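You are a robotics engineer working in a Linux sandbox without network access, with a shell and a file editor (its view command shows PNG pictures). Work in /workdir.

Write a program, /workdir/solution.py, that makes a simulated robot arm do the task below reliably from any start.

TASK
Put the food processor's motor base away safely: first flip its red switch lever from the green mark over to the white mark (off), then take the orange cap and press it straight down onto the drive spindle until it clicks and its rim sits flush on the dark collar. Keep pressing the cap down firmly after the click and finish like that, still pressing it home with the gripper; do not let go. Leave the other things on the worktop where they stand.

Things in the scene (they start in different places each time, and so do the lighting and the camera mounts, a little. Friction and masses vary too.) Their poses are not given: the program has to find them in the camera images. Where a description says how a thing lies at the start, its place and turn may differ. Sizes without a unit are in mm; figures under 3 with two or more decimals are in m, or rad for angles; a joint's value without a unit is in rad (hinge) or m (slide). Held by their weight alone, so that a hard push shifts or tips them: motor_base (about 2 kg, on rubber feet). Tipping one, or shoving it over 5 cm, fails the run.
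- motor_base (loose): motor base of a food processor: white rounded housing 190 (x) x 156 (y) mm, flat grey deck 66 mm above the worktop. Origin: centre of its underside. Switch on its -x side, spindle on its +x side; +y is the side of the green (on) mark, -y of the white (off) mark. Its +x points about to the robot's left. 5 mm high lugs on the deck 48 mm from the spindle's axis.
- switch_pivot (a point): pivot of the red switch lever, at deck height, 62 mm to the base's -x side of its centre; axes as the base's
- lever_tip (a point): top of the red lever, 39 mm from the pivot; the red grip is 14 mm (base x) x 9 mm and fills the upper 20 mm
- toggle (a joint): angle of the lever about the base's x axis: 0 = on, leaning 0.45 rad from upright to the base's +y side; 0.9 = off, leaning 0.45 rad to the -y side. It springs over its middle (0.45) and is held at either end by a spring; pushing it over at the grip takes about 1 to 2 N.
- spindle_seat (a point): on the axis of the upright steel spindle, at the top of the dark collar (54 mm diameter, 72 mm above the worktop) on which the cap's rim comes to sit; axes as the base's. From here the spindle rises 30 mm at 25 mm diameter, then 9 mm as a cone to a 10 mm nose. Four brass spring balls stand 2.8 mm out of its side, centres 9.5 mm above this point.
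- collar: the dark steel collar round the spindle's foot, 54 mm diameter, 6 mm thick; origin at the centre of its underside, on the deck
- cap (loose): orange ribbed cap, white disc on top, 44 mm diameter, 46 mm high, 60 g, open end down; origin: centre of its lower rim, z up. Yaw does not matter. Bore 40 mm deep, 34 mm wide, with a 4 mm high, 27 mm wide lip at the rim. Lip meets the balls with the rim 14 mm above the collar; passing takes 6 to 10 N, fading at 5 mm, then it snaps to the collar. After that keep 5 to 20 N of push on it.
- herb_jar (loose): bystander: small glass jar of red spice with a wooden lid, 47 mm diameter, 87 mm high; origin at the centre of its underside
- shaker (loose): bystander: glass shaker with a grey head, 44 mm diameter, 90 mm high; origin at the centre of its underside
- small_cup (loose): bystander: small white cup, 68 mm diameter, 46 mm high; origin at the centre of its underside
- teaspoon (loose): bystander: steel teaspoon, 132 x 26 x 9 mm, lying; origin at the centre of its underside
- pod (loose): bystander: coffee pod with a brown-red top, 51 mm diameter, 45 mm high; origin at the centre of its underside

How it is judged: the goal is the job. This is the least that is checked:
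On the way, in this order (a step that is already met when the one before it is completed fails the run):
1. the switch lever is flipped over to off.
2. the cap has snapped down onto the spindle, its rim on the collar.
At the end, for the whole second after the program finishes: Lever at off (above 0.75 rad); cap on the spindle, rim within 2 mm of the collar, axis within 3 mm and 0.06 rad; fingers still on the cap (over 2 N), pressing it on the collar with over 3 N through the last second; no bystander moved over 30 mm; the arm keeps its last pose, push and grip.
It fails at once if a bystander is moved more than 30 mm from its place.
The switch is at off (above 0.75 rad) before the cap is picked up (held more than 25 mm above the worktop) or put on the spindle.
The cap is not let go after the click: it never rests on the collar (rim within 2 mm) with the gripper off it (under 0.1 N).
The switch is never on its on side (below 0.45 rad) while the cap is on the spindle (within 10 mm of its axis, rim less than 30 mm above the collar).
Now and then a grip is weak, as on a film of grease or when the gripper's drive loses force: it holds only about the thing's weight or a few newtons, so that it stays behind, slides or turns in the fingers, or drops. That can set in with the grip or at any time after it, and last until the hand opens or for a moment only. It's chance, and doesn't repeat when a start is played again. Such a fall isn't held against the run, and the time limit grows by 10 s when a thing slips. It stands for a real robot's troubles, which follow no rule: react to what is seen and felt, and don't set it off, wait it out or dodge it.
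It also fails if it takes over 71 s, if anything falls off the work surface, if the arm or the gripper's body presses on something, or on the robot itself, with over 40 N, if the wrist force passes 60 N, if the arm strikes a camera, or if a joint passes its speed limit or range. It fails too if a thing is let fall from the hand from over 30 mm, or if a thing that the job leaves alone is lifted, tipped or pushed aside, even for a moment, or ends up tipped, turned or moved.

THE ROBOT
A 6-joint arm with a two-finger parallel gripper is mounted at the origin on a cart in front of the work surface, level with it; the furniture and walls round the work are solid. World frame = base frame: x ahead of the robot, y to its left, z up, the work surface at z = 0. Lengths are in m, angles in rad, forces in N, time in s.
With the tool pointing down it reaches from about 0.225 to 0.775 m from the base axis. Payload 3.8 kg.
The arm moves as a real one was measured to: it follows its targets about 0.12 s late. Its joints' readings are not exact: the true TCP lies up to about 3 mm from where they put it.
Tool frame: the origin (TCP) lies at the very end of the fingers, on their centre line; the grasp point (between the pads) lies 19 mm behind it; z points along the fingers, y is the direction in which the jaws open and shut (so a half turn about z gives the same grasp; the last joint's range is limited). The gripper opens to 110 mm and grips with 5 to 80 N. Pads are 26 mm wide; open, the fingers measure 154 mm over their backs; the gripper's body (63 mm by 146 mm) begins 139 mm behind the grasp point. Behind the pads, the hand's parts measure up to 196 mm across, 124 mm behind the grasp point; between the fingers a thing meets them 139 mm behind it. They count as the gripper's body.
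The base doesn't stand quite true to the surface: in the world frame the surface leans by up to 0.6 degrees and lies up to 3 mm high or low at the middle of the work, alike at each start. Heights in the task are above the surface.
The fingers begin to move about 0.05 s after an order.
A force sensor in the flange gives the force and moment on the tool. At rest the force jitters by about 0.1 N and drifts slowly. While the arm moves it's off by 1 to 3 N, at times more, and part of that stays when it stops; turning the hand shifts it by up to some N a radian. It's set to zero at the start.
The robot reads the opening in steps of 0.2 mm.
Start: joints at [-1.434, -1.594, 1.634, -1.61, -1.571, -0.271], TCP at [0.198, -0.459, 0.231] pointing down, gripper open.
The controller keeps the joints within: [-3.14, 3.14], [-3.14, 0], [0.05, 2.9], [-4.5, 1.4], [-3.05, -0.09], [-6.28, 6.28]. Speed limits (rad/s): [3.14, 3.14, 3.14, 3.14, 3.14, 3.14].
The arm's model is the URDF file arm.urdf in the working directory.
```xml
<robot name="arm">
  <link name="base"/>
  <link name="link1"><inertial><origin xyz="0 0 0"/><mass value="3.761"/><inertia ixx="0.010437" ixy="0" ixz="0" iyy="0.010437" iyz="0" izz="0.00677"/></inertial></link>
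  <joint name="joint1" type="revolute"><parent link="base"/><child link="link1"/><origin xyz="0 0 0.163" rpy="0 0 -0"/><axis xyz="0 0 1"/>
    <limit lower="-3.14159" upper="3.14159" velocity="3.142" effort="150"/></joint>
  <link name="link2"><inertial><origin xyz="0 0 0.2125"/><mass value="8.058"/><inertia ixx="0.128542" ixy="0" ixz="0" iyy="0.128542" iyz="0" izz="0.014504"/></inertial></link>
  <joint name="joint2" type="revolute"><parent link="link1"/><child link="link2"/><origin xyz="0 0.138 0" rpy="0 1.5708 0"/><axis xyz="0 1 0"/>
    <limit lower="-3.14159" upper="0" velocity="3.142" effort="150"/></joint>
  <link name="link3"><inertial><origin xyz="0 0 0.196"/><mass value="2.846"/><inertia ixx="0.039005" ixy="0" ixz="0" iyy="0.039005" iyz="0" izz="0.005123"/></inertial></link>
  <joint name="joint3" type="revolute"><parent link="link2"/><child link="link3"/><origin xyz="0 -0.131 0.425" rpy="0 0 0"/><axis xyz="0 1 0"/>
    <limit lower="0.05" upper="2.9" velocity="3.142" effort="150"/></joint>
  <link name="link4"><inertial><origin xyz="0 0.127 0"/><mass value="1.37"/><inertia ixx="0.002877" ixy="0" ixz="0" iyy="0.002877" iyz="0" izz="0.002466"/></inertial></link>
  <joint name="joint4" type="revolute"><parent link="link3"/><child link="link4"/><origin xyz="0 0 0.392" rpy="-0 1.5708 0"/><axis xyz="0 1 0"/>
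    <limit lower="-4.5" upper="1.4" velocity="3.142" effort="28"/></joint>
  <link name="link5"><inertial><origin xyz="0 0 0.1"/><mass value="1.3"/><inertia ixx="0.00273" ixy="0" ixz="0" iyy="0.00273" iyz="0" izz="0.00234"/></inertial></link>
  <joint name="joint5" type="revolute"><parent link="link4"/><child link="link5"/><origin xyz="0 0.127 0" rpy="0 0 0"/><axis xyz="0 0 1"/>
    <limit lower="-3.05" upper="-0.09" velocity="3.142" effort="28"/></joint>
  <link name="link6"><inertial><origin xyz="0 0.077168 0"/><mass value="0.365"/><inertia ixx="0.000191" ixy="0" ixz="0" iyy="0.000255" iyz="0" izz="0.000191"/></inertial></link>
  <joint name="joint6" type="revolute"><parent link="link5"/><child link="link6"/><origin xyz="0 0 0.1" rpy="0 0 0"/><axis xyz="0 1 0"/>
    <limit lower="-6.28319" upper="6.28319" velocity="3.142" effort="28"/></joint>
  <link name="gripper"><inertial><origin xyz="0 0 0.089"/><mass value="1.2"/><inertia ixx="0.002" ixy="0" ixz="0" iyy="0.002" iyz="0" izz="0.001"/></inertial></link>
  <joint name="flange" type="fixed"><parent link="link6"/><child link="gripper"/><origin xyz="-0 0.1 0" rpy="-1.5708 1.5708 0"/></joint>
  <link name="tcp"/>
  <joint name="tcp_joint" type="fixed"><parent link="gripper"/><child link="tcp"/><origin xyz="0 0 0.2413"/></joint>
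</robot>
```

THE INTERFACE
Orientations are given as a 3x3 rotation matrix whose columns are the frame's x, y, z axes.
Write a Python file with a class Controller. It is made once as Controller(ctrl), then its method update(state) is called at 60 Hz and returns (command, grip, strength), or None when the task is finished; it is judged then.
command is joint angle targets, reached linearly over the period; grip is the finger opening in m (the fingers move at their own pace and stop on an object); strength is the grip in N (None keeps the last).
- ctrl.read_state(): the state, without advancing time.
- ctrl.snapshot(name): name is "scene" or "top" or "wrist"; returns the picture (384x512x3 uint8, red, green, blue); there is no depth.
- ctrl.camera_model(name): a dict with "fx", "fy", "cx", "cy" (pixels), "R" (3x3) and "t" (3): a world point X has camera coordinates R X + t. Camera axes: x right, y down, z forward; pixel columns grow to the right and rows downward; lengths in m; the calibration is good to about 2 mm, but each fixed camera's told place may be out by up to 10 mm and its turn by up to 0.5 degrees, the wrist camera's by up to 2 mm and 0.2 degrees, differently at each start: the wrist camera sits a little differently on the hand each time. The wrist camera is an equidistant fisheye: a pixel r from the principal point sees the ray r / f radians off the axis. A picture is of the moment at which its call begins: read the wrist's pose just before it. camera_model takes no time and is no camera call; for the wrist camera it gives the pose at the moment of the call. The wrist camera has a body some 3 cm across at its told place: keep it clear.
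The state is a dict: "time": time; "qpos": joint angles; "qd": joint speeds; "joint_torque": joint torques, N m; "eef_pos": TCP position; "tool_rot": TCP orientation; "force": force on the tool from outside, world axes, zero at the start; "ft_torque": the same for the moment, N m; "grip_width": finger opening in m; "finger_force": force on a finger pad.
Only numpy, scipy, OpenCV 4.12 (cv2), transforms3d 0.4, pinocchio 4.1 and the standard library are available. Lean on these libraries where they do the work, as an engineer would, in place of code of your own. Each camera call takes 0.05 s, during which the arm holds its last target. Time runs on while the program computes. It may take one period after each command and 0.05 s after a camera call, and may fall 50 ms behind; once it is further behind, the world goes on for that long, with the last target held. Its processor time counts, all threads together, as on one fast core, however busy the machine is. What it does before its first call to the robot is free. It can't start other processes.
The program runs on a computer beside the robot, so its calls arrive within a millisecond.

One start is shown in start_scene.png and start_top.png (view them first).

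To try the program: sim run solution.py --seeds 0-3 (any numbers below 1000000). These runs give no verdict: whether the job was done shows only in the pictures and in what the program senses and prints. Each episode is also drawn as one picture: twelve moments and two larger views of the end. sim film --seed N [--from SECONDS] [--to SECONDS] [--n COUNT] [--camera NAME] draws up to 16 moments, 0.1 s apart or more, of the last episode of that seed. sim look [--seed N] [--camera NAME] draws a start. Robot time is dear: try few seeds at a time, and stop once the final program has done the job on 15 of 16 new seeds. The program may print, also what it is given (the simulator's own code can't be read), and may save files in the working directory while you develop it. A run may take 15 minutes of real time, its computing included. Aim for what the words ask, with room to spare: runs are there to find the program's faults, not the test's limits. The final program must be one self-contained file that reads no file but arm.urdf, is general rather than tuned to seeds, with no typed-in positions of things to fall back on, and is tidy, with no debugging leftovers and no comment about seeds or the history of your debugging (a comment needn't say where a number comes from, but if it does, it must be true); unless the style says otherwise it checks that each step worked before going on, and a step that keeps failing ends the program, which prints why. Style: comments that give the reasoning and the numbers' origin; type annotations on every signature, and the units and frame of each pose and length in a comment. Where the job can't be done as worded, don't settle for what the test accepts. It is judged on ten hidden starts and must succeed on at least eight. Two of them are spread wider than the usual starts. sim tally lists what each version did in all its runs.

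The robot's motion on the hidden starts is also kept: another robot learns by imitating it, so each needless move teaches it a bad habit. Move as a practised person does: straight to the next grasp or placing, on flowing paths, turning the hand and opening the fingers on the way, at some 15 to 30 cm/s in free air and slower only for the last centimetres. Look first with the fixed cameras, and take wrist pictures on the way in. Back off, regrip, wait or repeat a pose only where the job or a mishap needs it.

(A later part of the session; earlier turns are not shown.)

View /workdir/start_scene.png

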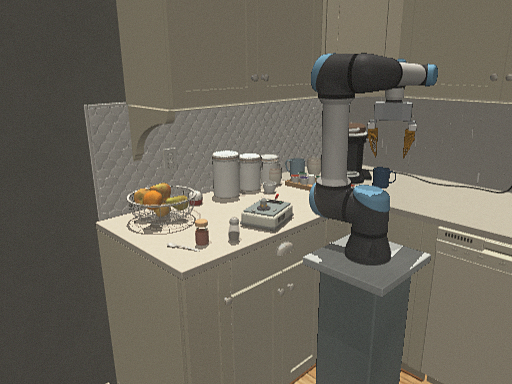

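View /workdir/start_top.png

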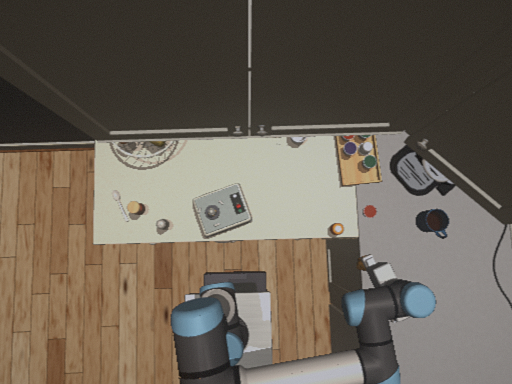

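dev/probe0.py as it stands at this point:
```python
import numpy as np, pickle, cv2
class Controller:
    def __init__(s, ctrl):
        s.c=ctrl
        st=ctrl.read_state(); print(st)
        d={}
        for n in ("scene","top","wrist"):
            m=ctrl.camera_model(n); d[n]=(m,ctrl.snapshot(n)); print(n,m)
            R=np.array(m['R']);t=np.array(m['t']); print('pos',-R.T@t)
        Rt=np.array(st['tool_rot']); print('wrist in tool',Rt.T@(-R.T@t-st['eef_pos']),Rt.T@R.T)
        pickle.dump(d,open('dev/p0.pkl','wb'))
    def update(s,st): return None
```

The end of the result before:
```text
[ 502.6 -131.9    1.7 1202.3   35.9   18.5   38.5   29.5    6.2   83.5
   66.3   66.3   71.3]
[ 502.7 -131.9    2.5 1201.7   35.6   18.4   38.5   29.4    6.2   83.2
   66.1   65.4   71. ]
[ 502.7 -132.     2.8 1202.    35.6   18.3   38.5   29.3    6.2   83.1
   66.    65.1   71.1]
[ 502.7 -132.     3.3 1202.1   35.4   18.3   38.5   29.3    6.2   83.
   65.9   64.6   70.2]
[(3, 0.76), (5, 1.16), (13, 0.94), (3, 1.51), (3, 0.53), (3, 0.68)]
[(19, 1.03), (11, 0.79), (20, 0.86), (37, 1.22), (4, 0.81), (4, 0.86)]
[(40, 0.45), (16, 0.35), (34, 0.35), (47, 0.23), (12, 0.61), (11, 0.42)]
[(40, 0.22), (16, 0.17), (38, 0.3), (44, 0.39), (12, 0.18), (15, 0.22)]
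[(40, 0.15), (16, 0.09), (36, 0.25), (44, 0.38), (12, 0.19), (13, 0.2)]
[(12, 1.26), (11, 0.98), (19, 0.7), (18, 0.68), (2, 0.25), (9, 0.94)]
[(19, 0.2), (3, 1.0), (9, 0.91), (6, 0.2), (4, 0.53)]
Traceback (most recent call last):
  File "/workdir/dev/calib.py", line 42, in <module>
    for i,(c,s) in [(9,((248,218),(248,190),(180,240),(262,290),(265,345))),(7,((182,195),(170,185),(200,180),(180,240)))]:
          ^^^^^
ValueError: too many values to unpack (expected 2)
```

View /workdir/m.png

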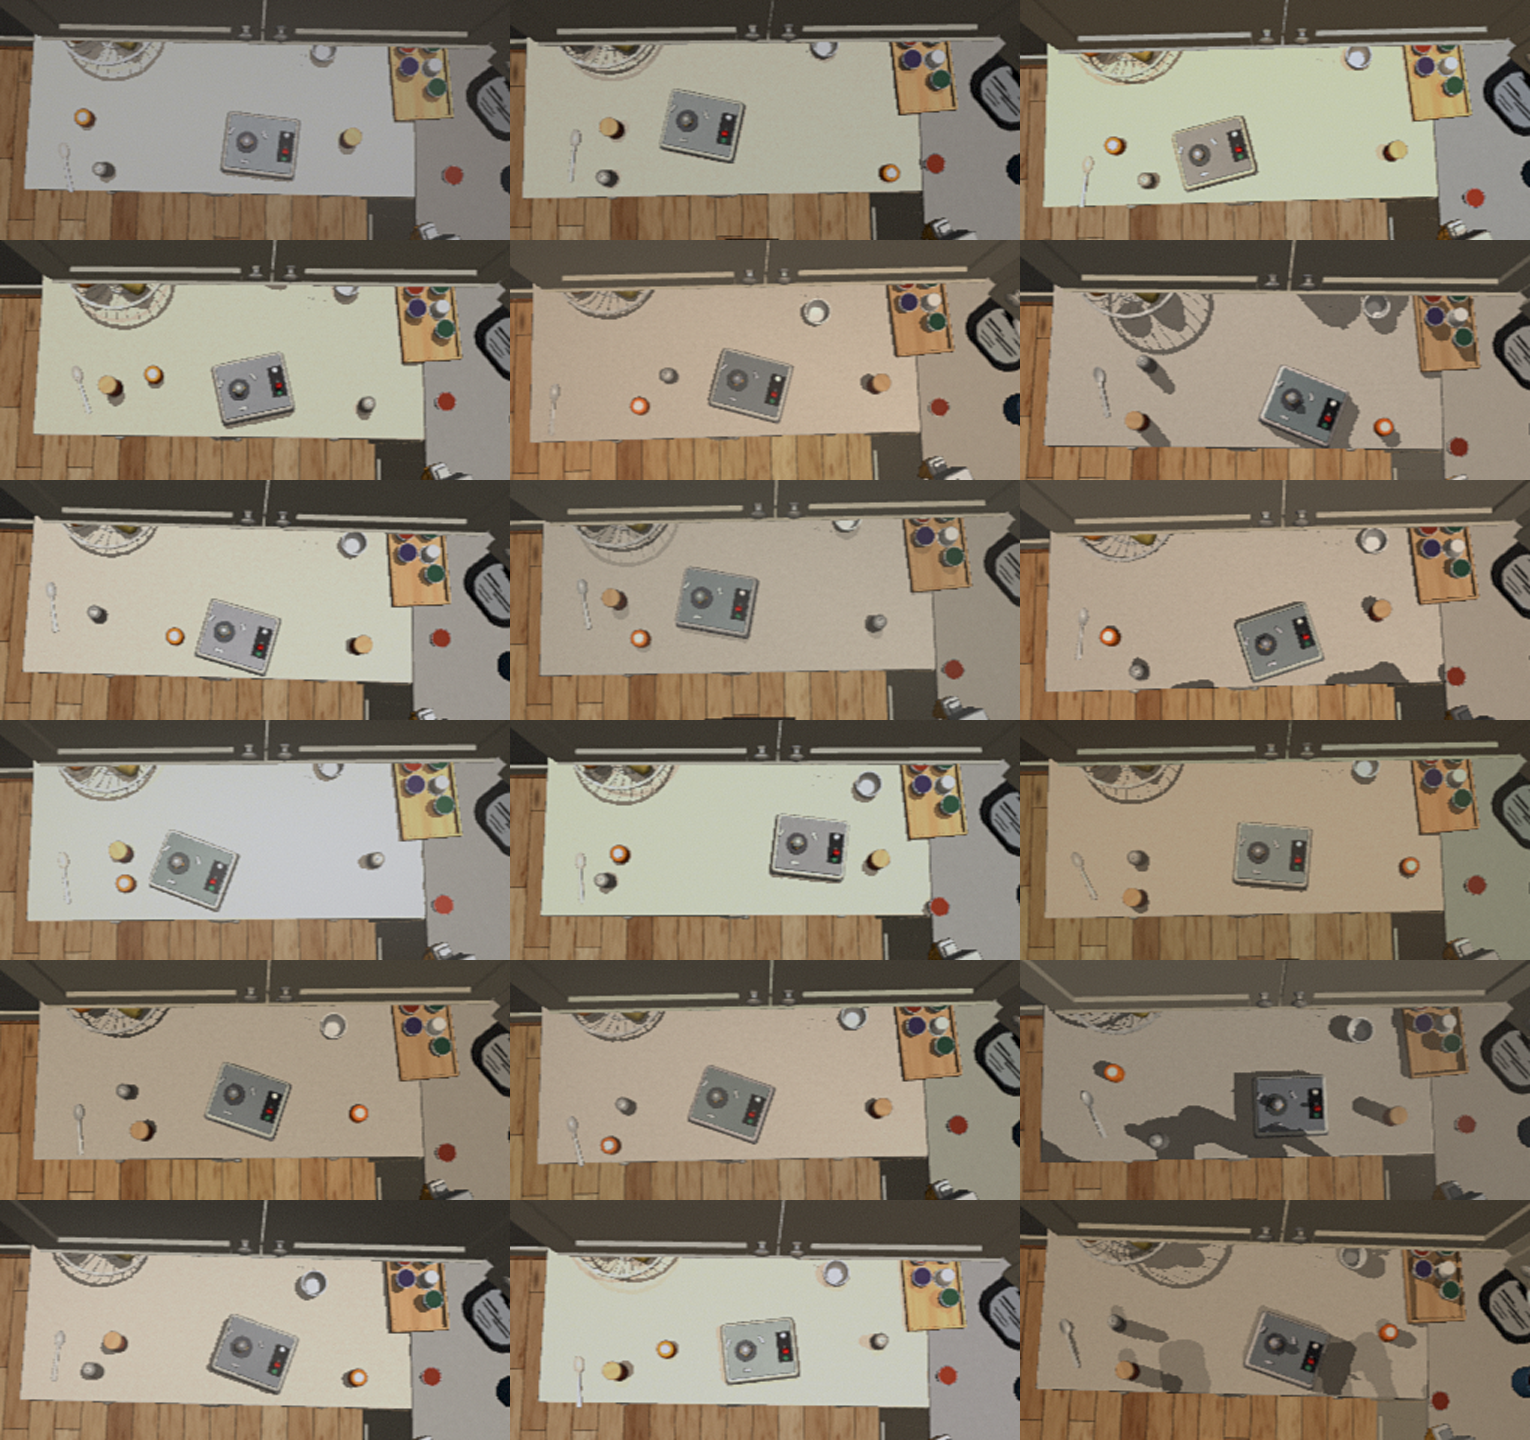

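```bash
cd /workdir; cat > dev/col.py <<'E'
import cv2,numpy as np,pickle
P,L=pickle.load(open('dev/p1.pkl','rb'))
def h(p): return cv2.cvtColor(np.uint8([[p]]),cv2.COLOR_RGB2HSV)[0,0].tolist()
im=cv2.blur(P[9][2],(3,3))
for n,(y,x) in dict(disc=(218,248),top=(235,248),side=(190,248),f1=(240,180),f2=(260,200),f3=(300,170),jar=(295,262),jar2=(315,262),lid=(345,265),floor=(370,20)).items(): print(n,im[y,x],h(im[y,x]))
im=cv2.blur(P[7][2],(3,3))
for n,(y,x) in dict(disc=(195,183),top=(195,167),side=(175,198),floor=(330,280)).items(): print(n,im[y,x],h(im[y,x]))
im=cv2.blur(P[4][2],(3,3));print('lever',im[178,252],h(im[178,252]))
T=[]
for k in list(range(1,7))+list(range(9,27)):
    im=cv2.imread(f'pics/look_{k}.png');s=cv2.cvtColor(im,cv2.COLOR_BGR2HSV)
    m=cv2.inRange(s,(6,150,50),(16,255,255))
    o=im.copy();o[m>0]=(255,0,0);T.append(o[120:260,90:420])
cv2.imwrite('m.png',cv2.resize(np.vstack([np.hstack(T[i:i+3]) for i in range(0,24,3)]),None,fx=1.5,fy=1.5,interpolation=0))
E
python3 dev/col.py
```

View /workdir/m.png

```text
disc [112 112 107] [30, 11, 112]
top [119  64  33] [11, 184, 119]
side [105  56  26] [11, 192, 105]
f1 [80 59 29] [18, 163, 80]
f2 [74 55 27] [18, 162, 74]
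f3 [76 57 27] [18, 164, 76]
jar [69 43 38] [5, 115, 69]
jar2 [71 32 21] [7, 180, 71]
lid [216 178 136] [16, 94, 216]
floor [69 69 70] [120, 4, 70]
disc [236 235 229] [26, 8, 236]
top [244 148  81] [12, 170, 244]
side [102  54  25] [11, 193, 102]
floor [73 74 73] [60, 3, 74]
lever [108  29  27] [1, 191, 108]
```

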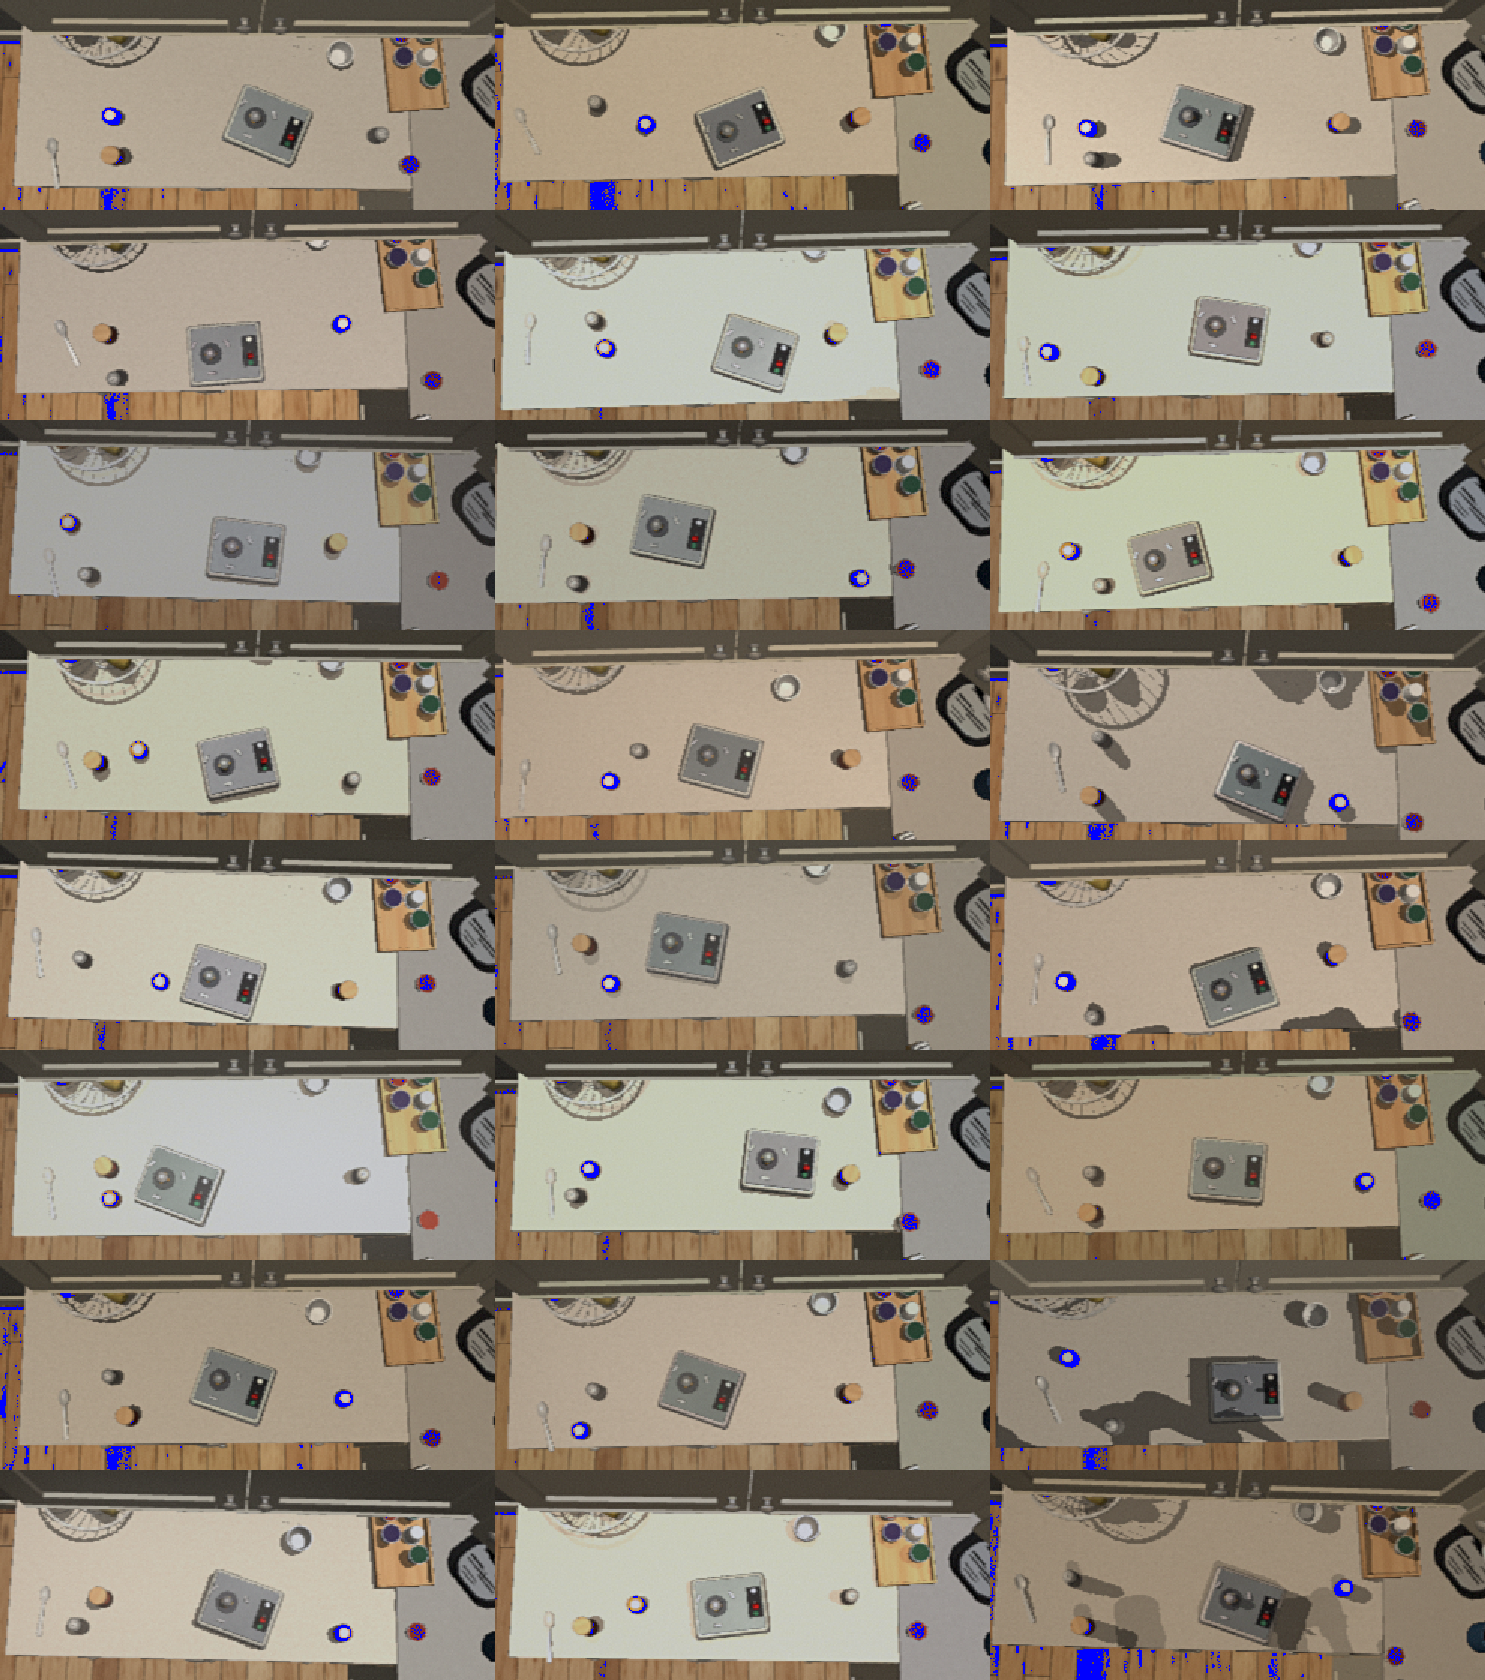

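```bash
cd /workdir; cat > solution.py <<'E'
"""Switch the food processor off, then press its cap onto the spindle and hold it there."""
from __future__ import annotations

from dataclasses import dataclass
from typing import Any, Generator

import cv2
import numpy as np
import pinocchio as pin
from scipy.optimize import least_squares

cv2.setNumThreads(1)

Array = np.ndarray
Steps = Generator[None, None, Any]  # a piece of behaviour: yields once per control period

DT = 1 / 60
LAG = 0.12
UP = np.array([0.0, 0.0, 1.0])

DECK_Z = 0.066
PIVOT = np.array([-0.062, 0.0, DECK_Z])
SEAT = np.array([0.035, 0.0, 0.072])
SPINDLE_HEIGHT = 0.039
CAP_HEIGHT = 0.046
CAP_RADIUS = 0.022
DISC_RADIUS = 0.012


class Failure(Exception):
    """A step that cannot be completed; the message says why."""


def heading(angle: float | Array) -> Array:
    return np.stack([np.cos(angle), np.sin(angle), np.zeros_like(angle)], axis=-1)


def rot_z(angle: float) -> Array:
    return pin.exp3(angle * UP)


def hand_down(yaw: float) -> Array:
    return rot_z(yaw) @ np.diag([1.0, -1.0, -1.0])


def place(pose: Array, points: Array) -> Array:
    return points @ rot_z(pose[3]).T + pose[:3]


class View:
    def __init__(self, ctrl: Any, name: str) -> None:
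        state, model = ctrl.read_state(), ctrl.camera_model(name)
        self.rgb = ctrl.snapshot(name).astype(np.float32)
        self.hand = pin.SE3(np.array(state["tool_rot"]), np.array(state["eef_pos"]))
        self.fisheye = name == "wrist"
        self.rot = np.array(model["R"])
        self.origin = -self.rot.T @ model["t"]
        self.focal = np.array([model["fx"], model["fy"]])
        self.centre = np.array([model["cx"], model["cy"]])

    def project(self, points: Array) -> Array:
        local = (points - self.origin) @ self.rot.T
        if self.fisheye:
            off_axis = np.hypot(local[..., :1], local[..., 1:2]) + 1e-9
            scale = np.arctan2(off_axis, local[..., 2:]) / off_axis
        else:
            scale = 1 / local[..., 2:]
        return self.centre + self.focal * scale * local[..., :2]

    def sample(self, points: Array) -> Array:
        pixels = self.project(points).astype(np.float32)
        return cv2.remap(self.rgb, pixels, None, cv2.INTER_LINEAR, borderMode=cv2.BORDER_REPLICATE)

    def plan(self, centre: Array, half: tuple[float, float], step: float) -> tuple[Array, Array]:
        x, y = np.meshgrid(*(np.arange(-h, h, step) for h in half), indexing="ij")
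        points = centre + np.stack([x, y, np.zeros_like(x)], axis=-1)
        return self.sample(points), points


def orangeness(rgb: Array) -> Array:
    return (rgb[..., 0] - rgb[..., 2]) / (rgb[..., 0] + rgb[..., 2] + 20)


def redness(rgb: Array) -> Array:
    return (rgb[..., 0] - rgb[..., 1]) / (rgb[..., 0] + rgb[..., 1] + 20)


def circle(centre: Array, radius: float, count: int) -> tuple[Array, Array]:
    normals = heading(np.arange(count) * 2 * np.pi / count)
    return centre + radius * normals, normals


def rectangle(centre: Array, half_x: float, half_y: float, per_side: int) -> tuple[Array, Array]:
    normals = np.repeat(heading(np.arange(4) * np.pi / 2), per_side, axis=0)
    along = np.tile(np.linspace(-0.85, 0.85, per_side), 4)[:, None] * np.cross(UP, normals)
    return centre + (normals + along) * [half_x, half_y, 0.0], normals


def base_edges() -> tuple[Array, Array]:
    mark, outward = circle(PIVOT + [0.0, -0.029, 0.002], 0.006, 16)
    parts = [rectangle(PIVOT + 0.001 * UP, 0.018, 0.038, 10), (mark, -outward),
             circle(SEAT - 0.002 * UP, 0.027, 40), rectangle(DECK_Z * UP, 0.083, 0.066, 10)]
    return np.vstack([p for p, _ in parts]), np.vstack([n for _, n in parts])


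BASE_EDGES = base_edges()
DISC_EDGES = circle(np.zeros(3), DISC_RADIUS, 40)


def fit_edges(view: View, edges: tuple[Array, Array], weights: Array, guess: Array,
              reaches: tuple[float, ...]) -> tuple[Array, float]:
    model, normals = edges
    pose = guess
    for reach in reaches:
        points, across = place(pose, model), normals @ rot_z(pose[3]).T
        offsets = np.linspace(-reach, reach, 25)
        rgb = view.sample(points[:, None] + offsets[:, None] * across[:, None])
        profile = cv2.GaussianBlur(rgb @ weights, (7, 1), 1.5)
        rise = (profile[:, 4:] - profile[:, :-4]) / (rgb.mean(axis=(1, 2))[:, None] + 10)
        peak = rise.argmax(axis=1)
        found = (rise.max(axis=1) > 0.04) & (peak > 0) & (peak < rise.shape[1] - 1)
        if found.sum() < 10:
            return guess, 0.0
        rays = (points + offsets[peak + 2, None] * across - view.origin)[found]

        def misses(trial: Array) -> Array:
            expected = place(trial, model[found])
            seen = view.origin + rays * ((expected[:, 2] - view.origin[2]) / rays[:, 2])[:, None]
            prior = (trial - guess)[2:] * [0.05, 0.001]
            return 1000 * np.r_[((seen - expected) * across[found]).sum(axis=1), prior]

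        fit = least_squares(misses, pose, loss="cauchy", f_scale=150 * reach,
                            x_scale=[0.001, 0.001, 0.003, 0.01], max_nfev=8)
        pose = fit.x
    return pose, float(np.sum(np.abs(fit.fun[:-2]) < 1.0) / len(model))


def match_base(view: View, spots: Array, yaws: Array, step: float) -> tuple[Array, float]:
    low, high = spots.min(axis=0), spots.max(axis=0)
    rgb, grid = view.plan((low + high) / 2, tuple((high - low)[:2] / 2 + 0.18), step)
    level = cv2.GaussianBlur(np.log(rgb.mean(axis=2) + 10), (0, 0), 0.8)
    slope = np.stack(np.gradient(level), axis=-1)
    slope /= np.linalg.norm(slope, axis=-1, keepdims=True) + 0.03
    cells = np.rint((spots - grid[0, 0])[:, :2] / step).astype(int)
    best, best_score = np.zeros(4), -1.0
    for yaw in yaws:
        turn = rot_z(yaw)[:2]
        at = cells[:, None] + np.rint((BASE_EDGES[0] - PIVOT) @ turn.T / step).astype(int)
        scores = np.einsum("spk,pk->s", slope[at[..., 0], at[..., 1]], BASE_EDGES[1] @ turn.T)
        if scores.max() > best_score:
            best_score = scores.max()
            best = np.r_[spots[scores.argmax()] - rot_z(yaw) @ PIVOT, yaw]
    return best, best_score / len(BASE_EDGES[0])


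WORK_CENTRE = np.array([0.53, 0.0, 0.0])
WORK_HALF = (0.24, 0.62)


def find_base(top: View) -> Array:
    rgb, grid = top.plan(WORK_CENTRE + DECK_Z * UP, WORK_HALF, 0.003)
    grey = rgb.mean(axis=2)
    red = (redness(rgb) > 0.3).astype(np.uint8)
    near_red = cv2.dilate(red, cv2.getStructuringElement(cv2.MORPH_ELLIPSE, (15, 15))) > 0
    dark = cv2.blur(grey, (7, 7)) < 0.7 * np.median(grey)
    spots = grid[near_red & dark]
    if len(spots) == 0:
        raise Failure("the red lever is not in the top picture")
    pose, score = match_base(top, spots, np.radians(np.arange(30, 151, 4)), 0.003)
    print('top base', pose.round(4), round(score, 2), len(spots))
    if score < 0.3:
        raise Failure("the motor base is not in the top picture")
    return pose


def refine_base(view: View, guess: Array, doubt: float) -> Array | None:
    spots = view.plan(place(guess, PIVOT), (doubt, doubt), 0.002)[1].reshape(-1, 3)
    pose, _ = match_base(view, spots, guess[3] + np.radians([-4, -2, 0, 2, 4]), 0.002)
    pose, support = fit_edges(view, BASE_EDGES, np.full(3, 1 / 3, np.float32), pose, (0.004, 0.002))
    print('wrist base', (pose*1e3).round(1), round(_, 2), round(support, 2))
    return pose if support > 0.35 else None


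def lever_lean(view: View, base: Array) -> float | None:
    angles = np.linspace(-0.6, 0.6, 25)
    along = np.stack([np.zeros_like(angles), np.sin(angles), np.cos(angles)], axis=-1)
    grip = PIVOT + along[:, None] * np.linspace(0.021, 0.038, 8)[:, None]
    red = (redness(view.sample(place(base, grip))) > 0.25).mean(axis=1)
    return float(angles[red >= red.max() - 0.01].mean()) if red.max() > 0.6 else None


def match_cap(view: View, centre: Array, half: tuple[float, float], step: float) -> Array | None:
    rgb, grid = view.plan(centre, half, step)
    orange = cv2.GaussianBlur(orangeness(rgb), (0, 0), 0.002 / step)
    ring = np.rint(circle(np.zeros(3), 0.017, 12)[0][:, :2] / step).astype(int)
    around = np.sort([np.roll(orange, tuple(shift), axis=(0, 1)) for shift in ring], axis=0)
    score = around[1] - np.maximum(orange, 0.0)
    print('cap score', score.max().round(2))
    return grid.reshape(-1, 3)[score.argmax()] if score.max() > 0.12 else None


def refine_cap(view: View, guess: Array, doubt: float) -> Array | None:
    top = match_cap(view, guess, (doubt + CAP_RADIUS,) * 2, 0.001)
    if top is None:
        return None
    pose, support = fit_edges(view, DISC_EDGES, np.array([1, 0, -1], np.float32), np.r_[top, 0.0],
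                              (0.005, 0.002))
    print('wrist cap', (pose*1e3).round(1), round(support, 2))
    return pose[:3] if support > 0.6 else None


def find_bystanders(top: View) -> Array:
    step = 0.003
    rgb, grid = top.plan(WORK_CENTRE + 0.08 * UP, WORK_HALF, step)
    slope = np.stack(np.gradient(np.log(rgb + 10), axis=(0, 1)), axis=-1)
    slope /= np.linalg.norm(slope, axis=-1, keepdims=True).max(axis=2, keepdims=True) + 0.03
    score = np.zeros(rgb.shape[:2], np.float32)
    points, normals = circle(np.zeros(3), 0.022, 16)
    for point, normal in zip(points[:, :2], normals[:, :2].astype(np.float32)):
        radial = np.abs(slope @ normal).max(axis=2) ** 2
        score += np.roll(cv2.dilate(radial, np.ones((2, 2))), tuple(np.rint(-point / step - 0.5).astype(int)), axis=(0, 1)) / 16
    peaks = (score > 0.35) & (score >= cv2.dilate(score, np.ones((13, 13))))
    return grid[peaks], score[peaks]
E
cat > dev/off.py <<'E'
import sys,pickle,cv2,numpy as np,time
sys.path.insert(0,'.')
import solution as S
class Fake:
    def __init__(s,m,im,st=None): s.m,s.im,s.st=m,im,st or dict(tool_rot=np.eye(3),eef_pos=np.zeros(3))
    def read_state(s): return s.st
    def camera_model(s,n): return s.m
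    def snapshot(s,n): return s.im
def pt(v,p): return tuple(np.rint((v.project(np.array(p))+.5)*1.5-.5).astype(int))
if __name__=='__main__':
  d=pickle.load(open('dev/p0.pkl','rb'));T=[]
  for k in list(range(1,7))+list(range(9,27)):
    im=cv2.imread(f'pics/look_{k}.png');v=S.View(Fake(d['top'][0],np.ascontiguousarray(im[...,::-1])),'top')
    t=time.time();b=S.find_base(v);t1=time.time();c=S.match_cap(v,S.WORK_CENTRE+.046*S.UP,S.WORK_HALF,.003);t2=time.time();B,sc=S.find_bystanders(v);print(round(t1-t,3),round(t2-t1,3),round(time.time()-t2,3))
    o=cv2.resize(im,None,fx=1.5,fy=1.5)
    for p in S.place(b,S.BASE_EDGES[0]): cv2.circle(o,pt(v,p),0,(0,255,255))
    for p,s in zip(B,sc): cv2.circle(o,pt(v,p),10,(255,0,0));cv2.putText(o,'%d'%(s*100),tuple(np.array(pt(v,p))+[10,0]),0,.4,(255,0,0))
    cv2.circle(o,pt(v,c),3,(0,0,255),-1)
    T.append(o[180:390,135:630])
  cv2.imwrite('m.png',np.vstack([np.hstack(T[i:i+3]) for i in range(0,24,3)]))
  P,L=pickle.load(open('dev/p1.pkl','rb'))
  v=S.View(Fake(*d['top']),'top');b=S.find_base(v);c=S.match_cap(v,S.WORK_CENTRE+.046*S.UP,S.WORK_HALF,.003)
  for st,m,im in P[:7]:
    v=S.View(Fake(m,im,st),'wrist');t=time.time();r=S.refine_base(v,b,.028);print(time.time()-t,r is not None and S.lever_lean(v,r))
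  for st,m,im in P[6:]:
    v=S.View(Fake(m,im,st),'wrist');t=time.time();S.refine_cap(v,c,.028);print(time.time()-t)
E
OMP_NUM_THREADS=1 python3 dev/off.py | paste - - - 
```

View /workdir/m.png

```text
top base [ 0.5062 -0.1357  0.      1.2217] 0.76 865	cap score 0.43	0.131 0.014 0.121
top base [ 0.4998 -0.0787  0.      1.9199] 0.77 753	cap score 0.4	0.095 0.012 0.119
top base [0.5141 0.0036 0.     1.2915] 0.75 757	cap score 0.41	0.109 0.013 0.116
top base [ 0.4597 -0.0272 -0.      1.6406] 0.75 690	cap score 0.4	0.088 0.011 0.114
top base [ 0.4631 -0.1164  0.      1.2915] 0.64 847	cap score 0.38	0.106 0.012 0.104
top base [ 0.5206 -0.0636  0.      1.4312] 0.71 879	cap score 0.41	0.131 0.01 0.105
top base [ 0.4936 -0.0786  0.      1.4312] 0.62 558	cap score 0.31	0.07 0.01 0.113
top base [0.5429 0.0916 0.     1.3614] 0.77 912	cap score 0.4	0.121 0.012 0.121
top base [0.4739 0.0876 0.     1.85  ] 0.75 927	cap score 0.37	0.12 0.01 0.127
top base [ 0.4871 -0.0614  0.      1.7802] 0.68 862	cap score 0.34	0.134 0.012 0.116
top base [ 0.4961 -0.0324  0.      1.2915] 0.7 488	cap score 0.35	0.062 0.009 0.132
top base [ 0.4402 -0.1417  0.      1.2217] 0.77 937	cap score 0.43	0.125 0.011 0.11
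top base [ 0.4631 -0.0234  0.      1.2915] 0.65 719	cap score 0.39	0.112 0.012 0.112
top base [0.5506 0.0564 0.     1.4312] 0.68 395	cap score 0.39	0.054 0.012 0.118
top base [ 0.4518 -0.0757  0.      1.9199] 0.73 971	cap score 0.39	0.138 0.012 0.128
top base [0.4822 0.0893 0.     1.2217] 0.76 820	cap score 0.29	0.112 0.013 0.108
top base [ 0.5386 -0.1806  0.      1.4312] 0.73 847	cap score 0.4	0.129 0.012 0.123
top base [ 0.5163 -0.0602  0.      1.501 ] 0.73 439	cap score 0.32	0.059 0.012 0.108
top base [ 0.5092 -0.0457  0.      1.2217] 0.74 787	cap score 0.41	0.105 0.013 0.125
top base [0.5002 0.0203 0.     1.2217] 0.74 759	cap score 0.4	0.121 0.01 0.128
top base [ 0.4897 -0.1052 -0.      1.6406] 0.63 286	cap score 0.47	0.046 0.01 0.108
top base [ 0.4732 -0.0667  0.      1.2217] 0.69 499	cap score 0.37	0.072 0.012 0.123
top base [ 0.4807 -0.0512 -0.      1.6406] 0.63 526	cap score 0.38	0.077 0.011 0.122
top base [ 0.4822 -0.0997  0.      1.2217] 0.74 757	cap score 0.4	0.089 0.012 0.098
top base [ 0.5072 -0.1344  0.      1.1519] 0.76 857	cap score 0.44	wrist base [ 500.7 -130.1    5.  1203.7] 0.73 0.68
0.026871442794799805 0.4499999999999999	wrist base [ 501.8 -130.7    3.7 1204.6] 0.75 0.71	0.029887914657592773 0.4249999999999999
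wrist base [ 502.6 -132.     3.5 1204.1] 0.77 0.86	0.03187155723571777 0.4249999999999999	wrist base [ 503.2 -132.1    2.9 1201.3] 0.73 0.89
0.03267478942871094 0.4249999999999999	wrist base [ 503.  -132.2    3.  1203.3] 0.72 0.88	0.028316259384155273 0.4249999999999999
wrist base [ 504.4 -133.2    4.5 1201.8] 0.65 0.69	0.027581453323364258 None	wrist base [ 508.2 -130.9    3.6 1206.6] 0.52 0.6
0.02541327476501465 0.42499999999999993	cap score 0.42	wrist cap [521.  259.8  54.8  -0. ] 1.0
0.00719761848449707	cap score 0.43	wrist cap [522.3 261.4  53.5  -0. ] 1.0
0.007279157638549805	cap score 0.46	wrist cap [523.3 262.3  52.8  -0. ] 1.0
0.006838083267211914	cap score 0.46	wrist cap [523.  261.8  51.4  -0. ] 1.0
0.006671428680419922
```

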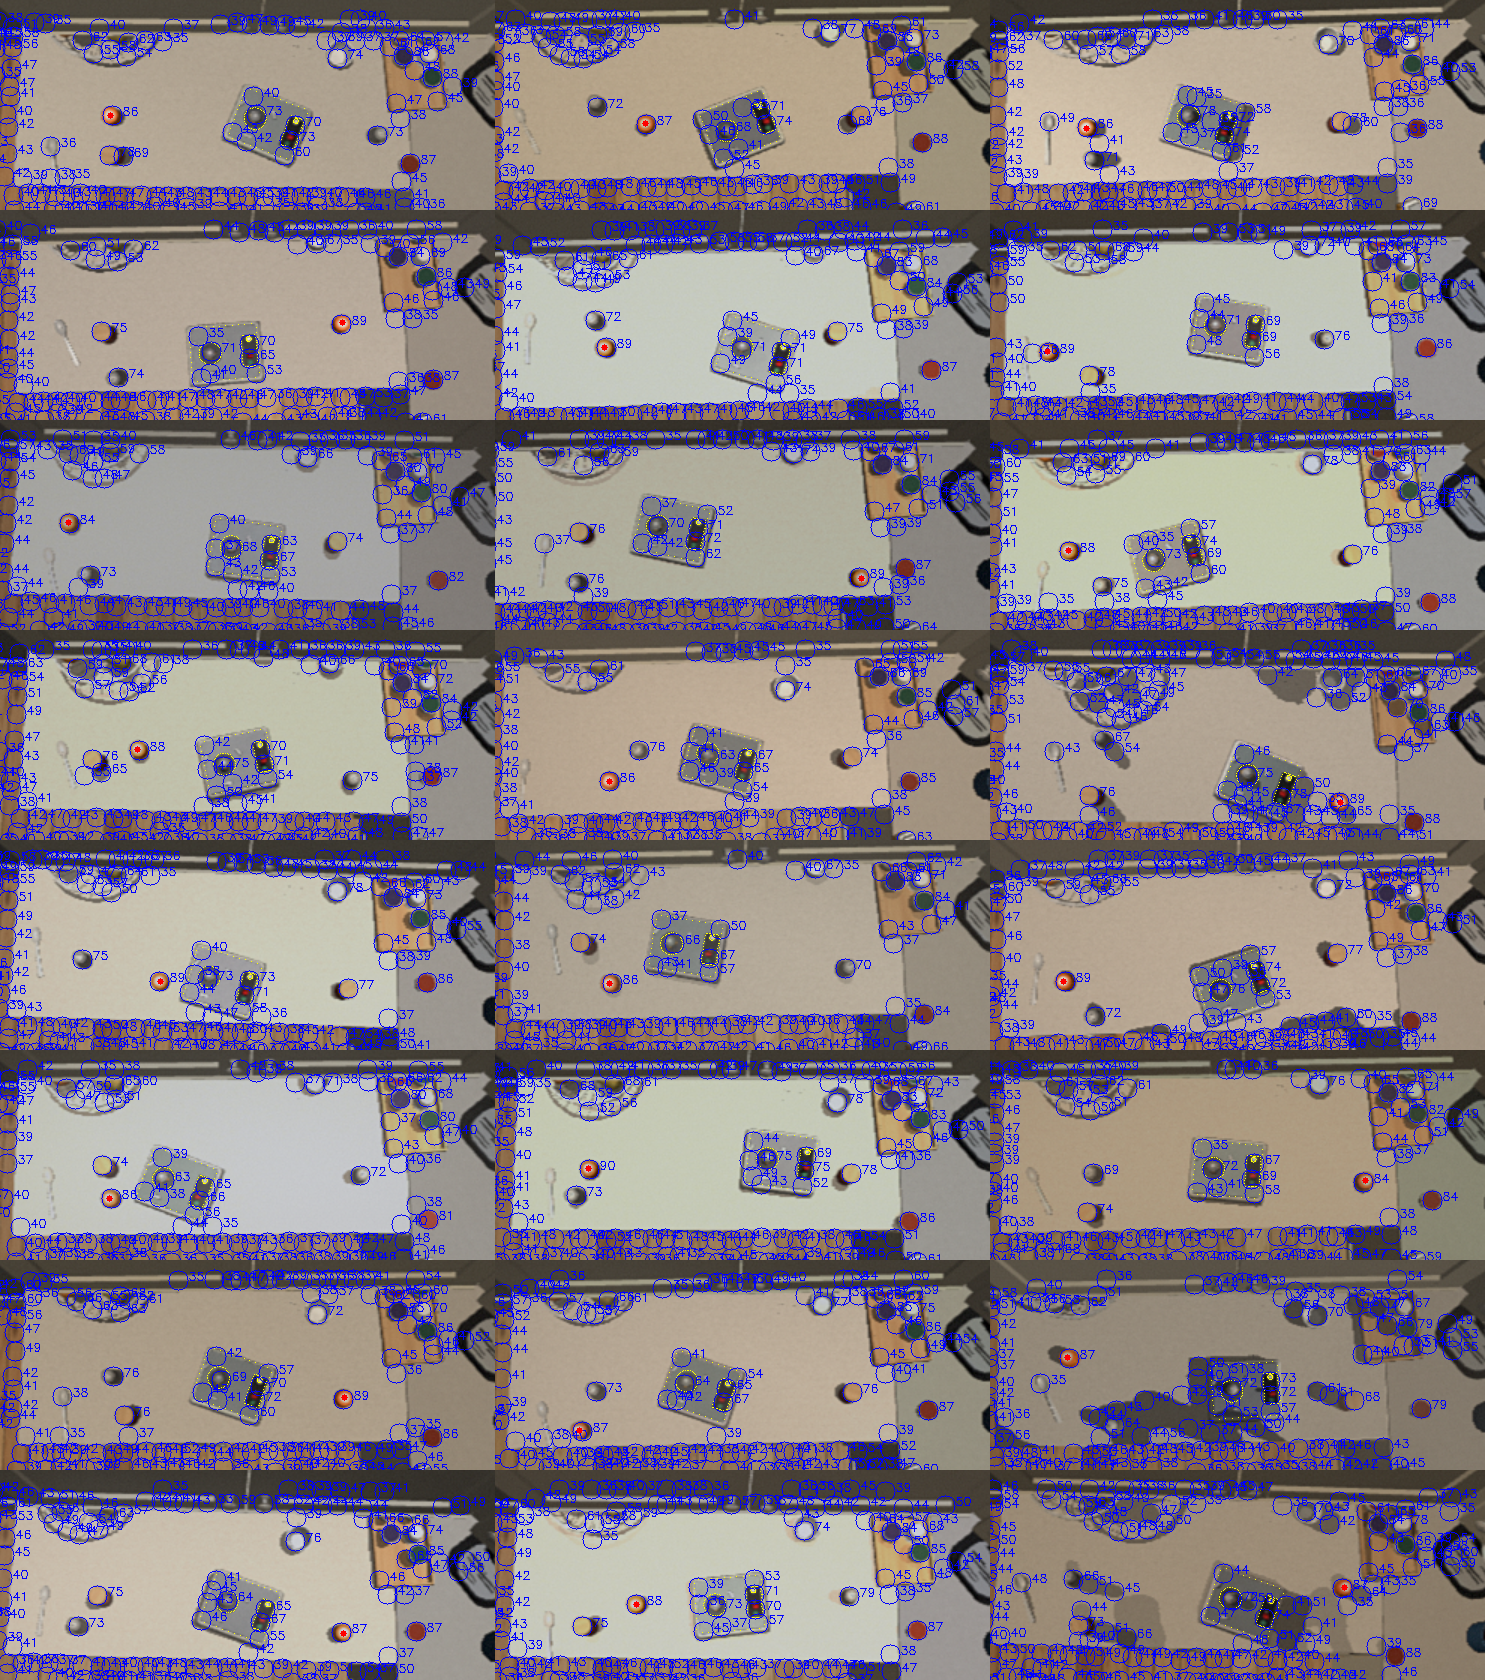

